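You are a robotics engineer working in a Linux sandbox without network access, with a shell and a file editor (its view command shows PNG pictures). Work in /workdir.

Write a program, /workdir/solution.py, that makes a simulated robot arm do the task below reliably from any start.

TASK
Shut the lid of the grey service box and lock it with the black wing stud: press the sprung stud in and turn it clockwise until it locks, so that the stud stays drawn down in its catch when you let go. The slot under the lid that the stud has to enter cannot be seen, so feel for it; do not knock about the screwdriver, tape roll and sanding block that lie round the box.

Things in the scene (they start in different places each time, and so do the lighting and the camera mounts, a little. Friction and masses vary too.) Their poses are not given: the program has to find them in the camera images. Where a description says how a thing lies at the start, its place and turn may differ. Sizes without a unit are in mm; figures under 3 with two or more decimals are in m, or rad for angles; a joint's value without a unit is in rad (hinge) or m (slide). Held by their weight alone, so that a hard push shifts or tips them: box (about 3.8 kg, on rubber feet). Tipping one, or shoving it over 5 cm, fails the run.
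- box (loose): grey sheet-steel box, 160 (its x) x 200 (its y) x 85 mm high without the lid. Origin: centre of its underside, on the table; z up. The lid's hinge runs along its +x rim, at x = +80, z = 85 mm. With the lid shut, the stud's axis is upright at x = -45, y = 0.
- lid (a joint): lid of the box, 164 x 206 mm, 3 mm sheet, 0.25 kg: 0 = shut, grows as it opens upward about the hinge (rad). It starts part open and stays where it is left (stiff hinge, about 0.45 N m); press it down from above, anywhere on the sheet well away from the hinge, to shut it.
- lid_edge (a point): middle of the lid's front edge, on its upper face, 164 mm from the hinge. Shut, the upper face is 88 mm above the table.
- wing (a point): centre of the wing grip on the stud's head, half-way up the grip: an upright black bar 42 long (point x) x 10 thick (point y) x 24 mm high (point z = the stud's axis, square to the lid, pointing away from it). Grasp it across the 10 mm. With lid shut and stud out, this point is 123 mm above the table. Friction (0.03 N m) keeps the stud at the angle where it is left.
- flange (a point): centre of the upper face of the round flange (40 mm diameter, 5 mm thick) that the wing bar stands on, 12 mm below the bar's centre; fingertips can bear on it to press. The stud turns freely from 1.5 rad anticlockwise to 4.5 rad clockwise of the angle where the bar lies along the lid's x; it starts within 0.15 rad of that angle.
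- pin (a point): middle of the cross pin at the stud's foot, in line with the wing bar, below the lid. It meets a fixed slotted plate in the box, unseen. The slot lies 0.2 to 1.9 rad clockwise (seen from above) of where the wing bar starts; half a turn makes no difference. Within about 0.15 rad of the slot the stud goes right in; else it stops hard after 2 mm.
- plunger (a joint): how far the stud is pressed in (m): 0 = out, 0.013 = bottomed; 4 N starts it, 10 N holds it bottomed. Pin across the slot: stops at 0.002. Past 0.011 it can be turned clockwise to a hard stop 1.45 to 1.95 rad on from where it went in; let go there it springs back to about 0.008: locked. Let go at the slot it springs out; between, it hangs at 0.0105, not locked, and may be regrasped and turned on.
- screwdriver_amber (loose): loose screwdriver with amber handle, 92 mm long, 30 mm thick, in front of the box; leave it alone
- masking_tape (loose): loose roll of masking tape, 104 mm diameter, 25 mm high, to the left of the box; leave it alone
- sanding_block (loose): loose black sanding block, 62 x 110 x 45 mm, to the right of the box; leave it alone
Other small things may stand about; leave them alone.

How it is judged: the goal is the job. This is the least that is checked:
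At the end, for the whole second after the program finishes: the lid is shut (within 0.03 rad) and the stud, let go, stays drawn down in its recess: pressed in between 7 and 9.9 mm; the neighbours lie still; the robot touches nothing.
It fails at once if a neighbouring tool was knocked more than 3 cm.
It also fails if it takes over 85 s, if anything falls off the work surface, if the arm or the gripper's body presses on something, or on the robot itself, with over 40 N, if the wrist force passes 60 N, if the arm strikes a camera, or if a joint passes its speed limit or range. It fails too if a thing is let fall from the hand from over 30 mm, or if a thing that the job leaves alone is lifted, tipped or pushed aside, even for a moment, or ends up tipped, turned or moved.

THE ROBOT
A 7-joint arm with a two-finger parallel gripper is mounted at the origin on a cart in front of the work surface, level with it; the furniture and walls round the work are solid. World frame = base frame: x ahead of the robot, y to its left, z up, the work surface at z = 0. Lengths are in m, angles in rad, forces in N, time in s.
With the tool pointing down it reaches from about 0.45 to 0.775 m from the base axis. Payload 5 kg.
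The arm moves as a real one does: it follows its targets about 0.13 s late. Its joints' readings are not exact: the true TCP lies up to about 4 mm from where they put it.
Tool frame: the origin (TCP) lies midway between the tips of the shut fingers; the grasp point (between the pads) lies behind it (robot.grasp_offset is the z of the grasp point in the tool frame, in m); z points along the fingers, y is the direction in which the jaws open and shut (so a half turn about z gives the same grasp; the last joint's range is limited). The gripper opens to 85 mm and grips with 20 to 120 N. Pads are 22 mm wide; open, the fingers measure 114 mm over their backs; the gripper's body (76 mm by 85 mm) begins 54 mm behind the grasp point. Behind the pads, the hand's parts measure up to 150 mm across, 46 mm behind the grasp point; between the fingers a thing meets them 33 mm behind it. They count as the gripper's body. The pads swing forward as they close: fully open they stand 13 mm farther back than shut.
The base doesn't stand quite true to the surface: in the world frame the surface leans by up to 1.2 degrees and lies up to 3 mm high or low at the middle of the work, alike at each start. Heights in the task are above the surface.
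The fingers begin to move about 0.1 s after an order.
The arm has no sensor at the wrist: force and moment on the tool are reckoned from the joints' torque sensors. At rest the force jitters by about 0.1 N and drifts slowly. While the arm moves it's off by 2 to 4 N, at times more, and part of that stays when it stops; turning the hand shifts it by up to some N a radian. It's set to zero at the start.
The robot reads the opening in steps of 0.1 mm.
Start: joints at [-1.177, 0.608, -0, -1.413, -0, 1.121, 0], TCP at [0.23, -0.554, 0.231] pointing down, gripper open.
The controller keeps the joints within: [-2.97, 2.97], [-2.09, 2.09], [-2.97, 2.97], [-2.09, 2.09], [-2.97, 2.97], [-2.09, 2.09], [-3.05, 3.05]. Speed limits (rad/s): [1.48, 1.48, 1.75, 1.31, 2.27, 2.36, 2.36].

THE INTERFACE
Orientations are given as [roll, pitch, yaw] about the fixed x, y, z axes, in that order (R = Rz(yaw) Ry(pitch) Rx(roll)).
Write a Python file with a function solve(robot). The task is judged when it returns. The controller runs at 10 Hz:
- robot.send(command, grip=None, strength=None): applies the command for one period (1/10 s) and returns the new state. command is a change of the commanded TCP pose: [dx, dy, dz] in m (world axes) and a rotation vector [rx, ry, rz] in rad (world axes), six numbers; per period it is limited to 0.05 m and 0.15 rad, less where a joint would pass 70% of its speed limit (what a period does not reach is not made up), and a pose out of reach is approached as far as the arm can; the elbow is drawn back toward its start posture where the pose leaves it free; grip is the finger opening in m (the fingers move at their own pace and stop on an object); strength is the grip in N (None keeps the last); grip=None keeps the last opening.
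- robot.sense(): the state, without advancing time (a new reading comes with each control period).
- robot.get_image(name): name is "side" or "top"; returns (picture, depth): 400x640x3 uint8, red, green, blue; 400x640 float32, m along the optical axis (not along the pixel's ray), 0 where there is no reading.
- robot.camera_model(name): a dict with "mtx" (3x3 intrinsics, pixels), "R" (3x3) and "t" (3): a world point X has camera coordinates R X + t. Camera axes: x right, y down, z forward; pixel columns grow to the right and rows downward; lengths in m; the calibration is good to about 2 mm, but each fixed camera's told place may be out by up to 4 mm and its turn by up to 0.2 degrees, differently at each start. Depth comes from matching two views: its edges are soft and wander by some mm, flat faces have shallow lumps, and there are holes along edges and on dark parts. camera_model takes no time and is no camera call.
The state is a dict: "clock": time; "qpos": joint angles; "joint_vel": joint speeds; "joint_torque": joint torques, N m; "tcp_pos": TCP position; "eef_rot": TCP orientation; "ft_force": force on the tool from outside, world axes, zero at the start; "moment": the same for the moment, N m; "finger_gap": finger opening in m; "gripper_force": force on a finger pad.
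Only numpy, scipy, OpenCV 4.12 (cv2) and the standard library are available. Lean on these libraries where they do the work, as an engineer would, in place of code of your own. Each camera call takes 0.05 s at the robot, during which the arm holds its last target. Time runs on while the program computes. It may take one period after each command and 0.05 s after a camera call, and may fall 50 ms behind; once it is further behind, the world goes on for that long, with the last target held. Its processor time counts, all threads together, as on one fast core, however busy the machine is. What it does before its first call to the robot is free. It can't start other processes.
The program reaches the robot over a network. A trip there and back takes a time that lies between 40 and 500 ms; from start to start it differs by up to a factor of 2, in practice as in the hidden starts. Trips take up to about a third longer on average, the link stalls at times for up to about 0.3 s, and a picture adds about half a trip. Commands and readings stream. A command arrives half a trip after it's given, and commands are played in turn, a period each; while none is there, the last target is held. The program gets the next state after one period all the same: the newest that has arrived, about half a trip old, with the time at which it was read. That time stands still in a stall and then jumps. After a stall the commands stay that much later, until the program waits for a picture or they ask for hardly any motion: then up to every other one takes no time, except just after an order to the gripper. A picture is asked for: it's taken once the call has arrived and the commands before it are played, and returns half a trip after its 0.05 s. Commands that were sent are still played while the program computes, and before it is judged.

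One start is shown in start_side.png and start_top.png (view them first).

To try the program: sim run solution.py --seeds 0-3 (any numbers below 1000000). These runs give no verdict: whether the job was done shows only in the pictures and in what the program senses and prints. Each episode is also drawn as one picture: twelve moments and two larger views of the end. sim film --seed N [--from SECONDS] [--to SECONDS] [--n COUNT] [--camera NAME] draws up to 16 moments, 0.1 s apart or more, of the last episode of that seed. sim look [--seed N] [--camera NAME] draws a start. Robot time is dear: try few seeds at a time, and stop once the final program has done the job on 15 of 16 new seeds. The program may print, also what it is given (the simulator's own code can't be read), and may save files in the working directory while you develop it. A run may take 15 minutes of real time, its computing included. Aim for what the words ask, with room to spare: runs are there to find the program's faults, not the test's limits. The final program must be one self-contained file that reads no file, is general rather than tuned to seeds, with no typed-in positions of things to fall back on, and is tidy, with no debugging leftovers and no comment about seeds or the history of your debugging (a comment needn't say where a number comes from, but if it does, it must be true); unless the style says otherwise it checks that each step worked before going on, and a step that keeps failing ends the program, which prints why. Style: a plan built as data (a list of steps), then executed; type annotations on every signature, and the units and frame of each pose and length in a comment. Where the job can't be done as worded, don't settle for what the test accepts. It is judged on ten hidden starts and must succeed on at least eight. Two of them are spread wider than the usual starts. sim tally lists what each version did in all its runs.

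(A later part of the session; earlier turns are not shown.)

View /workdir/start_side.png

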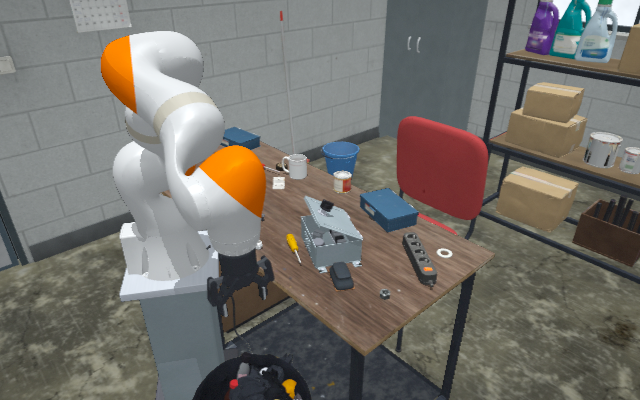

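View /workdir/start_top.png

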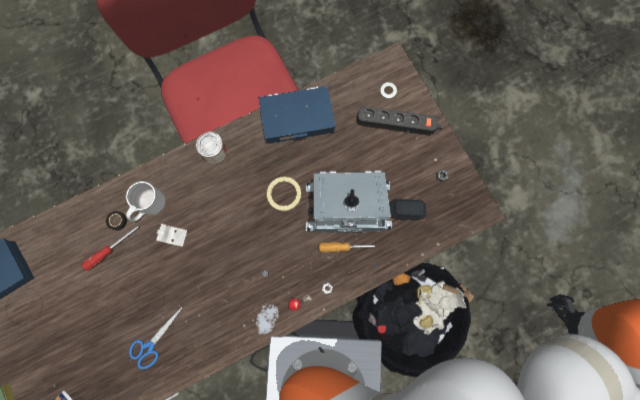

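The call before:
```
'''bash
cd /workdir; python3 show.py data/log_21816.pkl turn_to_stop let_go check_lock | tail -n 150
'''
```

```text
61.24 turn_to_s turn_c z  97.6 e   0.0   -0.0    0.1 y 1.58 q7 -1.64 F  -5.6    5.2    7.9 M 0.42 g 9.4 28
61.35 turn_to_s turn_c z  97.6 e   0.0   -0.0    0.1 y 1.56 q7 -1.61 F  -5.6    4.7    7.7 M 0.43 g 9.4 28
61.45 turn_to_s turn_c z  97.6 e   0.0   -0.0    0.1 y 1.53 q7 -1.60 F  -5.7    4.4    8.1 M 0.44 g 9.4 28
61.55 turn_to_s turn_c z  97.6 e   0.0   -0.0    0.1 y 1.51 q7 -1.58 F  -5.9    4.2    8.8 M 0.45 g 9.4 28
61.64 turn_to_s turn_c z  97.6 e   0.0   -0.0    0.1 y 1.49 q7 -1.56 F  -5.7    5.1    9.0 M 0.45 g 9.4 28
61.75 turn_to_s turn_c z  97.6 e   0.0   -0.0    0.1 y 1.47 q7 -1.54 F  -5.5    4.9    9.4 M 0.44 g 9.4 28
61.84 turn_to_s turn_c z  97.6 e   0.0   -0.0    0.1 y 1.45 q7 -1.52 F  -4.6    4.8    9.6 M 0.38 g 9.4 28
61.94 turn_to_s turn_c z  97.6 e   0.0   -0.0    0.1 y 1.43 q7 -1.50 F  -5.1    5.0   10.3 M 0.43 g 9.4 28
62.05 turn_to_s turn_c z  97.6 e  -0.0   -0.0    0.1 y 1.41 q7 -1.48 F  -4.9    4.6   10.0 M 0.40 g 9.4 28
62.14 turn_to_s turn_c z  97.6 e  -0.0   -0.0    0.1 y 1.39 q7 -1.47 F  -4.7    5.0    9.7 M 0.39 g 9.4 28
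62.24 turn_to_s turn_c z  97.6 e  -0.0   -0.0    0.1 y 1.37 q7 -1.45 F  -3.9    5.7    9.8 M 0.37 g 9.4 28
62.35 turn_to_s turn_c z  97.6 e  -0.0   -0.0    0.1 y 1.35 q7 -1.43 F  -3.6    5.7    9.3 M 0.36 g 9.4 28
62.45 turn_to_s turn_c z  97.6 e  -0.0   -0.0    0.1 y 1.32 q7 -1.41 F  -3.5    5.4    9.0 M 0.34 g 9.4 28
62.54 turn_to_s turn_c z  97.6 e  -0.0   -0.0    0.1 y 1.30 q7 -1.39 F  -3.7    4.9    9.2 M 0.37 g 9.4 28
62.65 turn_to_s turn_c z  97.6 e  -0.0   -0.0    0.1 y 1.28 q7 -1.37 F  -3.3    5.5    8.9 M 0.34 g 9.4 28
62.75 turn_to_s turn_c z  97.6 e  -0.0   -0.0    0.1 y 1.26 q7 -1.35 F  -2.7    4.6    8.4 M 0.29 g 9.4 28
62.85 turn_to_s turn_c z  97.6 e  -0.0   -0.0    0.1 y 1.24 q7 -1.33 F  -1.8    3.8    8.2 M 0.20 g 9.4 28
62.94 turn_to_s turn_c z  97.6 e  -0.0   -0.0    0.1 y 1.22 q7 -1.32 F  -2.3    4.7    7.5 M 0.28 g 9.4 28
63.05 turn_to_s turn_c z  97.6 e  -0.0   -0.0    0.1 y 1.20 q7 -1.30 F  -1.5    4.4    7.2 M 0.23 g 9.4 28
63.14 turn_to_s turn_c z  97.6 e  -0.0   -0.0    0.1 y 1.17 q7 -1.28 F  -2.0    4.7    7.3 M 0.25 g 9.4 28
63.25 turn_to_s turn_c z  97.6 e  -0.0   -0.0    0.1 y 1.15 q7 -1.27 F  -1.4    5.1    7.5 M 0.26 g 9.4 28
63.35 turn_to_s turn_c z  97.6 e  -0.0   -0.0    0.1 y 1.13 q7 -1.25 F  -1.5    4.4    7.2 M 0.24 g 9.4 28
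63.44 turn_to_s turn_c z  97.6 e  -0.0   -0.0    0.1 y 1.11 q7 -1.23 F  -1.4    4.7    7.5 M 0.27 g 9.4 28
63.54 turn_to_s turn_c z  97.6 e  -0.0   -0.1    0.1 y 1.09 q7 -1.21 F  -1.4    3.4    7.4 M 0.25 g 9.4 28
63.65 turn_to_s turn_c z  97.6 e  -0.0   -0.0    0.1 y 1.07 q7 -1.19 F  -1.5    4.6    8.1 M 0.27 g 9.4 28
63.75 turn_to_s turn_c z  97.6 e  -0.0   -0.0    0.1 y 1.05 q7 -1.17 F  -1.3    4.0    8.3 M 0.25 g 9.4 28
63.84 turn_to_s turn_c z  97.6 e  -0.0   -0.0    0.1 y 1.03 q7 -1.15 F  -1.5    5.4    8.2 M 0.31 g 9.4 28
63.94 turn_to_s turn_c z  97.6 e  -0.0   -0.0    0.1 y 1.01 q7 -1.13 F  -1.7    5.7    8.5 M 0.36 g 9.4 28
64.05 turn_to_s turn_c z  97.6 e  -0.0   -0.0    0.1 y 0.98 q7 -1.11 F  -1.5    4.9    7.5 M 0.31 g 9.4 28
64.14 turn_to_s turn_c z  97.6 e  -0.0   -0.0    0.1 y 0.96 q7 -1.09 F  -1.2    5.5    8.2 M 0.32 g 9.4 28
64.25 turn_to_s turn_c z  97.6 e  -0.0   -0.0    0.1 y 0.94 q7 -1.07 F  -1.7    4.7    8.3 M 0.34 g 9.4 28
64.35 turn_to_s turn_c z  97.6 e  -0.0   -0.0    0.1 y 0.92 q7 -1.05 F  -2.6    3.5    9.4 M 0.30 g 9.4 28
64.45 turn_to_s turn_c z  97.6 e  -0.0   -0.0    0.1 y 0.90 q7 -1.04 F  -1.7    3.8   10.4 M 0.29 g 9.4 28
64.54 turn_to_s turn_c z  97.6 e  -0.0   -0.0    0.1 y 0.88 q7 -1.02 F  -2.2    3.8   10.7 M 0.31 g 9.4 28
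64.65 turn_to_s turn_c z  97.6 e  -0.0   -0.0    0.1 y 0.86 q7 -1.00 F  -2.2    4.5   10.1 M 0.37 g 9.4 28
64.74 turn_to_s turn_c z  97.6 e  -0.0   -0.0    0.1 y 0.83 q7 -0.98 F  -2.4    4.6   10.3 M 0.39 g 9.4 28
64.85 turn_to_s turn_c z  97.6 e  -0.0   -0.0    0.1 y 0.81 q7 -0.96 F  -2.0    4.9   10.5 M 0.42 g 9.4 28
64.95 turn_to_s turn_c z  97.6 e   0.0   -0.0    0.1 y 0.79 q7 -0.94 F  -1.7    4.7   10.4 M 0.39 g 9.4 28
65.05 turn_to_s turn_c z  97.6 e   0.0   -0.0    0.1 y 0.77 q7 -0.91 F  -1.5    5.2   10.5 M 0.42 g 9.4 28
65.15 turn_to_s turn_c z  97.6 e   0.0   -0.0    0.1 y 0.75 q7 -0.89 F  -1.3    5.9    9.6 M 0.48 g 9.4 28
65.24 turn_to_s turn_c z  97.6 e   0.0   -0.0    0.1 y 0.73 q7 -0.87 F  -1.0    5.2    9.8 M 0.43 g 9.4 28
65.34 turn_to_s turn_c z  97.6 e  -0.0    0.0    0.1 y 0.71 q7 -0.85 F  -0.7    6.3    9.5 M 0.45 g 9.4 28
65.45 turn_to_s turn_c z  97.6 e  -0.0   -0.0    0.1 y 0.69 q7 -0.83 F  -1.7    6.2    9.5 M 0.52 g 9.4 28
65.55 turn_to_s turn_c z  97.6 e  -0.0   -0.0    0.1 y 0.66 q7 -0.81 F  -2.2    6.3    9.3 M 0.60 g 9.4 28
65.65 turn_to_s turn_c z  97.6 e  -0.0    0.0    0.1 y 0.64 q7 -0.79 F  -2.4    6.5    9.5 M 0.74 g 9.4 28
65.75 turn_to_s turn_c z  97.6 e  -0.0    0.0    0.1 y 0.62 q7 -0.78 F  -2.4    6.4    9.8 M 0.84 g 9.4 28
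65.85 turn_to_s turn_t z  97.6 e  -0.0    0.0    0.1 y 0.70 q7 -0.76 F  -3.3    5.4    9.7 M 0.94 g 9.4 29
65.95 turn_to_s settle z  97.6 e  -0.0    0.0    0.1 y 0.70 q7 -0.74 F  -3.0    4.1    9.3 M 0.97 g 9.5 31
66.05 turn_to_s settle z  97.6 e  -0.0    0.0    0.1 y 0.70 q7 -0.75 F  -1.8    3.3    9.1 M 0.59 g 9.4 28
66.15 turn_to_s settle z  97.6 e   0.0   -0.0    0.1 y 0.70 q7 -0.77 F  -2.1    4.3    8.9 M 0.52 g 9.4 28
66.25 turn_to_s settle z  97.6 e   0.0   -0.0    0.1 y 0.70 q7 -0.78 F  -1.6    4.8    9.0 M 0.53 g 9.4 28
66.35 turn_to_s settle z  97.6 e   0.0   -0.1    0.1 y 0.70 q7 -0.78 F  -1.9    3.9    9.3 M 0.52 g 9.4 28
66.45 let_go    set_ga z  97.6 e   0.0   -0.1    0.1 y 0.70 q7 -0.78 F  -2.2    3.8    9.3 M 0.53 g 9.4 28
66.55 let_go    set_ga z  97.6 e   0.0   -0.1    0.1 y 0.70 q7 -0.78 F  -2.0    3.6    9.4 M 0.54 g 9.4 28
66.65 let_go    set_ga z  97.6 e   0.0    0.0    0.1 y 0.70 q7 -0.78 F  -1.2    7.3    7.6 M 0.40 g15.4 4
66.75 let_go    set_ga z  97.6 e   0.0    0.1    0.1 y 0.70 q7 -0.78 F  -1.5    7.4    8.0 M 0.41 g17.9 4
66.84 let_go    glide  z  98.3 e   0.0    0.1   -0.6 y 0.70 q7 -0.78 F  -1.6    7.3    7.8 M 0.42 g17.9 4
66.94 let_go    glide  z 100.2 e   0.0    0.2   -2.5 y 0.70 q7 -0.78 F  -1.6    7.5    7.8 M 0.42 g17.9 4
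67.04 let_go    glide  z 102.8 e  -0.0    0.2   -4.8 y 0.70 q7 -0.78 F  -1.4    7.6    6.0 M 0.43 g17.9 3
67.15 let_go    glide  z 105.5 e  -0.0    0.2   -6.4 y 0.70 q7 -0.78 F  -1.2    7.8    5.6 M 0.42 g17.9 3
67.25 let_go    glide  z 108.1 e   0.0    0.2   -7.0 y 0.70 q7 -0.77 F   0.0    5.6    0.2 M 0.41 g17.9 0
67.35 let_go    glide  z 110.0 e   0.0    0.1   -6.4 y 0.70 q7 -0.77 F   0.1    4.8   -0.3 M 0.35 g18.1 0
67.45 let_go    glide  z 110.7 e   0.0    0.0   -4.5 y 0.70 q7 -0.76 F  -0.0    4.2   -1.4 M 0.33 g18.1 0
67.55 check_loc glide  z 118.1 e   0.1    0.1   -9.6 y 0.70 q7 -0.76 F  -0.6    4.6   -0.2 M 0.39 g18.1 0
67.64 check_loc glide  z 131.8 e   0.2    0.2  -21.9 y 0.70 q7 -0.75 F  -0.4    4.7   -1.2 M 0.38 g18.1 0
67.74 check_loc glide  z 139.2 e   0.1    0.3  -26.0 y 0.70 q7 -0.75 F   0.2    5.8   -1.6 M 0.45 g18.1 0
67.85 check_loc settle z 139.2 e   0.0    0.2  -16.3 y 0.70 q7 -0.74 F   1.0    6.1    0.2 M 0.43 g18.1 0
67.95 check_loc settle z 139.2 e   0.1    0.1   -6.3 y 0.70 q7 -0.73 F   1.6    5.1    0.4 M 0.35 g18.1 0
68.05 check_loc settle z 139.2 e   0.2    0.1   -1.3 y 0.70 q7 -0.72 F   2.2    5.6   -0.1 M 0.35 g18.1 0
68.15 check_loc settle z 139.2 e   0.1    0.0   -0.3 y 0.70 q7 -0.72 F   2.0    5.9   -0.5 M 0.39 g18.1 0
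68.24 check_loc settle z 139.2 e   0.0   -0.0   -0.1 y 0.70 q7 -0.72 F   2.1    5.7   -0.5 M 0.40 g18.1 0
68.35 check_loc settle z 139.2 e  -0.0   -0.0   -0.0 y 0.70 q7 -0.72 F   2.0    6.2   -0.8 M 0.40 g18.1 0
68.45 check_loc set_ga z 139.2 e  -0.0   -0.0   -0.0 y 0.70 q7 -0.72 F   2.0    6.0   -0.6 M 0.41 g18.1 0
68.55 check_loc set_ga z 139.2 e  -0.0   -0.0    0.0 y 0.70 q7 -0.72 F   1.9    6.1   -0.6 M 0.38 g18.1 0
68.64 check_loc set_ga z 139.2 e  -0.0   -0.0    0.0 y 0.70 q7 -0.72 F   2.1    6.0   -0.7 M 0.41 g13.3 0
68.74 check_loc set_ga z 139.2 e  -0.0   -0.0    0.0 y 0.70 q7 -0.72 F   1.9    6.2   -0.7 M 0.41 g 0.4 0
68.84 check_loc glide  z 138.4 e  -0.0   -0.0    0.8 y 0.70 q7 -0.72 F   1.8    6.0   -0.9 M 0.41 g 0.0 0
68.94 check_loc glide  z 137.0 e  -0.0   -0.0    2.2 y 0.70 q7 -0.72 F   1.9    6.0   -0.8 M 0.38 g 0.0 0
69.05 check_loc glide  z 136.2 e  -0.0   -0.0    2.7 y 0.70 q7 -0.72 F   1.9    5.6   -0.3 M 0.37 g 0.0 0
69.15 check_loc settle z 136.2 e  -0.0   -0.0    1.7 y 0.70 q7 -0.72 F   1.8    5.3    0.9 M 0.34 g 0.0 0
69.25 check_loc settle z 136.2 e  -0.0   -0.0    0.7 y 0.70 q7 -0.71 F   1.3    5.5    1.3 M 0.38 g 0.0 0
69.34 check_loc settle z 136.2 e  -0.0   -0.0    0.2 y 0.70 q7 -0.71 F   1.6    5.1    1.4 M 0.34 g 0.0 0
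69.45 check_loc settle z 136.2 e  -0.0   -0.0    0.0 y 0.70 q7 -0.71 F   1.2    4.7    1.7 M 0.33 g 0.0 0
69.55 check_loc press  z 135.8 e  -0.0   -0.0    0.4 y 0.70 q7 -0.71 F   1.2    5.1    1.6 M 0.34 g 0.0 0
69.65 check_loc press  z 135.5 e  -0.0   -0.0    0.7 y 0.70 q7 -0.71 F   1.2    5.0    1.7 M 0.35 g 0.0 0
69.74 check_loc press  z 135.5 e  -0.0   -0.0    0.6 y 0.70 q7 -0.71 F   1.3    4.9    1.4 M 0.34 g 0.0 0
69.84 check_loc press  z 135.3 e  -0.0    0.0    0.4 y 0.70 q7 -0.71 F   1.1    4.9    1.2 M 0.34 g 0.0 0
69.94 check_loc press  z 135.0 e  -0.0   -0.0    0.5 y 0.70 q7 -0.71 F   0.9    5.0    1.2 M 0.34 g 0.0 0
70.04 check_loc press  z 134.8 e  -0.0   -0.0    0.6 y 0.70 q7 -0.71 F   1.3    5.0    1.1 M 0.36 g 0.0 0
70.15 check_loc press  z 134.7 e  -0.0   -0.0    0.5 y 0.70 q7 -0.70 F   1.3    4.9    1.3 M 0.33 g 0.0 0
70.25 check_loc press  z 134.5 e  -0.0   -0.0    0.5 y 0.70 q7 -0.70 F   1.3    5.0    1.5 M 0.32 g 0.0 0
70.35 check_loc press  z 134.3 e  -0.0   -0.0    0.5 y 0.70 q7 -0.70 F   1.1    4.7    1.3 M 0.35 g 0.0 0
70.44 check_loc press  z 134.1 e  -0.0   -0.0    0.6 y 0.70 q7 -0.70 F   1.1    4.8    1.0 M 0.34 g 0.0 0
70.55 check_loc press  z 134.0 e  -0.0   -0.0    0.5 y 0.70 q7 -0.70 F   1.2    4.9    1.4 M 0.33 g 0.0 0
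70.65 check_loc press  z 133.8 e  -0.0   -0.0    0.5 y 0.70 q7 -0.69 F   1.3    4.9    1.1 M 0.35 g 0.0 0
70.74 check_loc press  z 133.6 e  -0.0   -0.0    0.6 y 0.70 q7 -0.69 F   0.9    4.9    1.0 M 0.35 g 0.0 0
70.85 check_loc press  z 133.4 e  -0.0   -0.0    0.5 y 0.70 q7 -0.69 F   1.3    5.0    1.0 M 0.34 g 0.0 0
70.94 check_loc press  z 133.2 e  -0.0   -0.0    0.5 y 0.70 q7 -0.69 F   1.4    5.0    0.9 M 0.34 g 0.0 0
71.04 check_loc press  z 133.0 e  -0.0   -0.0    0.5 y 0.70 q7 -0.69 F   1.5    5.2    1.1 M 0.34 g 0.0 0
71.15 check_loc press  z 132.9 e  -0.0   -0.0    0.5 y 0.70 q7 -0.69 F   1.2    5.0    0.9 M 0.33 g 0.0 0
71.25 check_loc press  z 132.7 e  -0.0   -0.0    0.5 y 0.70 q7 -0.69 F   1.3    5.1    0.5 M 0.33 g 0.0 0
71.35 check_loc press  z 132.5 e  -0.0   -0.0    0.5 y 0.70 q7 -0.68 F   1.3    4.8    0.6 M 0.34 g 0.0 0
71.45 check_loc press  z 132.3 e  -0.0   -0.0    0.5 y 0.70 q7 -0.68 F   1.2    4.9    0.6 M 0.33 g 0.0 0
71.54 check_loc press  z 132.1 e  -0.0   -0.0    0.5 y 0.70 q7 -0.68 F   1.4    4.9    0.5 M 0.34 g 0.0 0
71.65 check_loc press  z 131.9 e  -0.0    0.0    0.5 y 0.70 q7 -0.68 F   1.8    4.9    0.2 M 0.32 g 0.0 0
71.74 check_loc press  z 131.7 e  -0.0   -0.0    0.5 y 0.70 q7 -0.68 F   1.8    5.0    0.4 M 0.33 g 0.0 0
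71.85 check_loc press  z 131.6 e  -0.0   -0.0    0.5 y 0.70 q7 -0.68 F   1.9    5.0    0.5 M 0.31 g 0.0 0
71.94 check_loc press  z 131.4 e  -0.0   -0.0    0.5 y 0.70 q7 -0.68 F   2.0    5.2    0.4 M 0.32 g 0.0 0
72.05 check_loc press  z 131.2 e  -0.0   -0.0    0.5 y 0.70 q7 -0.68 F   1.9    5.3    0.4 M 0.34 g 0.0 0
72.14 check_loc press  z 131.0 e  -0.0   -0.0    0.5 y 0.70 q7 -0.67 F   1.8    5.2    0.8 M 0.33 g 0.0 0
72.25 check_loc press  z 130.8 e  -0.0   -0.0    0.5 y 0.70 q7 -0.67 F   1.5    5.3    1.0 M 0.33 g 0.0 0
72.34 check_loc press  z 130.6 e  -0.0   -0.0    0.5 y 0.70 q7 -0.67 F   1.6    5.1    0.9 M 0.33 g 0.0 0
72.45 check_loc press  z 130.4 e  -0.0   -0.0    0.5 y 0.70 q7 -0.67 F   1.7    5.2    1.0 M 0.34 g 0.0 0
72.55 check_loc press  z 130.2 e  -0.0   -0.0    0.5 y 0.70 q7 -0.67 F   1.7    5.2    1.4 M 0.35 g 0.0 0
72.65 check_loc press  z 130.1 e  -0.0   -0.0    0.5 y 0.70 q7 -0.66 F   1.8    5.0    1.5 M 0.33 g 0.0 0
72.75 check_loc press  z 129.9 e  -0.0   -0.0    0.5 y 0.70 q7 -0.66 F   1.9    5.1    1.4 M 0.33 g 0.0 0
72.85 check_loc press  z 129.7 e  -0.0   -0.0    0.5 y 0.70 q7 -0.66 F   2.0    5.2    1.4 M 0.35 g 0.0 0
72.95 check_loc press  z 129.5 e  -0.0   -0.0    0.5 y 0.70 q7 -0.66 F   1.5    5.2    1.4 M 0.34 g 0.0 0
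73.04 check_loc press  z 129.3 e  -0.0   -0.0    0.5 y 0.70 q7 -0.66 F   1.8    4.9    1.6 M 0.31 g 0.0 0
73.15 check_loc press  z 129.1 e  -0.0   -0.0    0.5 y 0.70 q7 -0.66 F   1.6    5.1    2.1 M 0.33 g 0.0 0
73.24 check_loc press  z 128.9 e  -0.0   -0.0    0.5 y 0.70 q7 -0.66 F   1.5    5.0    1.8 M 0.33 g 0.0 0
73.34 check_loc press  z 128.8 e  -0.0   -0.0    0.5 y 0.70 q7 -0.66 F   1.4    4.9    1.5 M 0.34 g 0.0 0
73.45 check_loc press  z 128.6 e  -0.0   -0.0    0.5 y 0.70 q7 -0.66 F   1.5    5.1    1.5 M 0.33 g 0.0 0
73.55 check_loc press  z 128.4 e  -0.0   -0.0    0.5 y 0.70 q7 -0.66 F   1.6    5.0    1.3 M 0.35 g 0.0 0
73.65 check_loc press  z 128.2 e  -0.0   -0.0    0.5 y 0.70 q7 -0.66 F   1.6    5.2    1.4 M 0.35 g 0.0 0
73.69 check_loc press  z 128.0 e  -0.0   -0.0    0.6 y 0.70 q7 -0.66 F   1.6    5.1    1.3 M 0.34 g 0.0 0
73.85 check_loc press  z 127.9 e  -0.0   -0.0    0.4 y 0.70 q7 -0.66 F   1.7    4.9    1.0 M 0.32 g 0.0 0
73.95 check_loc press  z 127.6 e  -0.0    0.0    0.5 y 0.70 q7 -0.66 F   1.6    4.9    1.1 M 0.33 g 0.0 0
74.04 check_loc press  z 127.5 e  -0.0   -0.0    0.6 y 0.70 q7 -0.66 F   1.7    5.1    1.4 M 0.33 g 0.0 0
74.15 check_loc press  z 127.3 e  -0.0   -0.0    0.5 y 0.70 q7 -0.65 F   1.9    5.4    1.1 M 0.33 g 0.0 0
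74.25 check_loc press  z 127.1 e  -0.0   -0.0    0.5 y 0.70 q7 -0.65 F   1.5    4.9    1.2 M 0.33 g 0.0 0
74.35 check_loc press  z 126.9 e  -0.0   -0.0    0.5 y 0.70 q7 -0.65 F   1.6    5.2    1.0 M 0.33 g 0.0 0
74.45 check_loc press  z 126.7 e  -0.0   -0.0    0.5 y 0.70 q7 -0.65 F   1.6    5.0    1.2 M 0.32 g 0.0 0
74.55 check_loc press  z 126.6 e  -0.0   -0.0    0.5 y 0.70 q7 -0.65 F   1.5    5.0    0.9 M 0.35 g 0.0 0
74.65 check_loc press  z 126.4 e  -0.0   -0.0    0.5 y 0.70 q7 -0.65 F   1.7    5.2    0.7 M 0.33 g 0.0 0
74.74 check_loc press  z 126.2 e  -0.0    0.0    0.5 y 0.70 q7 -0.65 F   1.3    5.0    1.1 M 0.32 g 0.0 0
74.85 check_loc press  z 126.0 e  -0.0   -0.0    0.5 y 0.70 q7 -0.65 F   1.6    4.9    1.2 M 0.33 g 0.0 0
74.95 check_loc press  z 125.8 e  -0.0   -0.0    0.5 y 0.70 q7 -0.65 F   1.2    4.9    1.3 M 0.33 g 0.0 0
75.05 check_loc press  z 125.6 e  -0.0   -0.0    0.5 y 0.70 q7 -0.65 F   1.2    4.9    1.5 M 0.34 g 0.0 0
75.15 check_loc press  z 125.4 e  -0.0   -0.0    0.5 y 0.70 q7 -0.65 F   1.2    5.3    1.0 M 0.35 g 0.0 0
75.25 check_loc press  z 125.2 e  -0.0   -0.0    0.5 y 0.70 q7 -0.64 F   1.4    5.0    0.9 M 0.33 g 0.0 0
75.35 check_loc press  z 125.1 e  -0.0   -0.0    0.5 y 0.70 q7 -0.64 F   1.5    5.2    1.1 M 0.35 g 0.0 0
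75.45 check_loc press  z 124.9 e  -0.0   -0.0    0.5 y 0.70 q7 -0.64 F   1.5    5.2    1.3 M 0.35 g 0.0 0
75.54 check_loc press  z 124.7 e  -0.0   -0.0    0.5 y 0.70 q7 -0.64 F   1.6    5.2    1.6 M 0.34 g 0.0 0
75.64 check_loc press  z 124.5 e  -0.0   -0.0    0.5 y 0.70 q7 -0.64 F   1.8    5.2    2.2 M 0.36 g 0.0 0
75.75 check_loc press  z 124.3 e   0.0   -0.0    0.5 y 0.70 q7 -0.64 F   1.4    5.5    5.2 M 0.37 g 0.0 2
75.85 check_loc press  z 124.9 e   0.1    0.0   -0.1 y 0.70 q7 -0.64 F   0.7    5.5    7.7 M 0.38 g 0.0 3
75.95 check_loc glide  z 130.9 e   0.1    0.1   -6.3 y 0.70 q7 -0.64 F   1.1    5.2    9.2 M 0.34 g 0.0 4
76.04 check_loc glide  z 142.1 e   0.2    0.2  -17.4 y 0.70 q7 -0.64 F   0.9    5.1    7.6 M 0.35 g 0.0 3
76.15 check_loc glide  z 148.2 e   0.1    0.2  -20.8 y 0.70 q7 -0.63 F   0.8    5.3   -0.0 M 0.37 g 0.0 0
```

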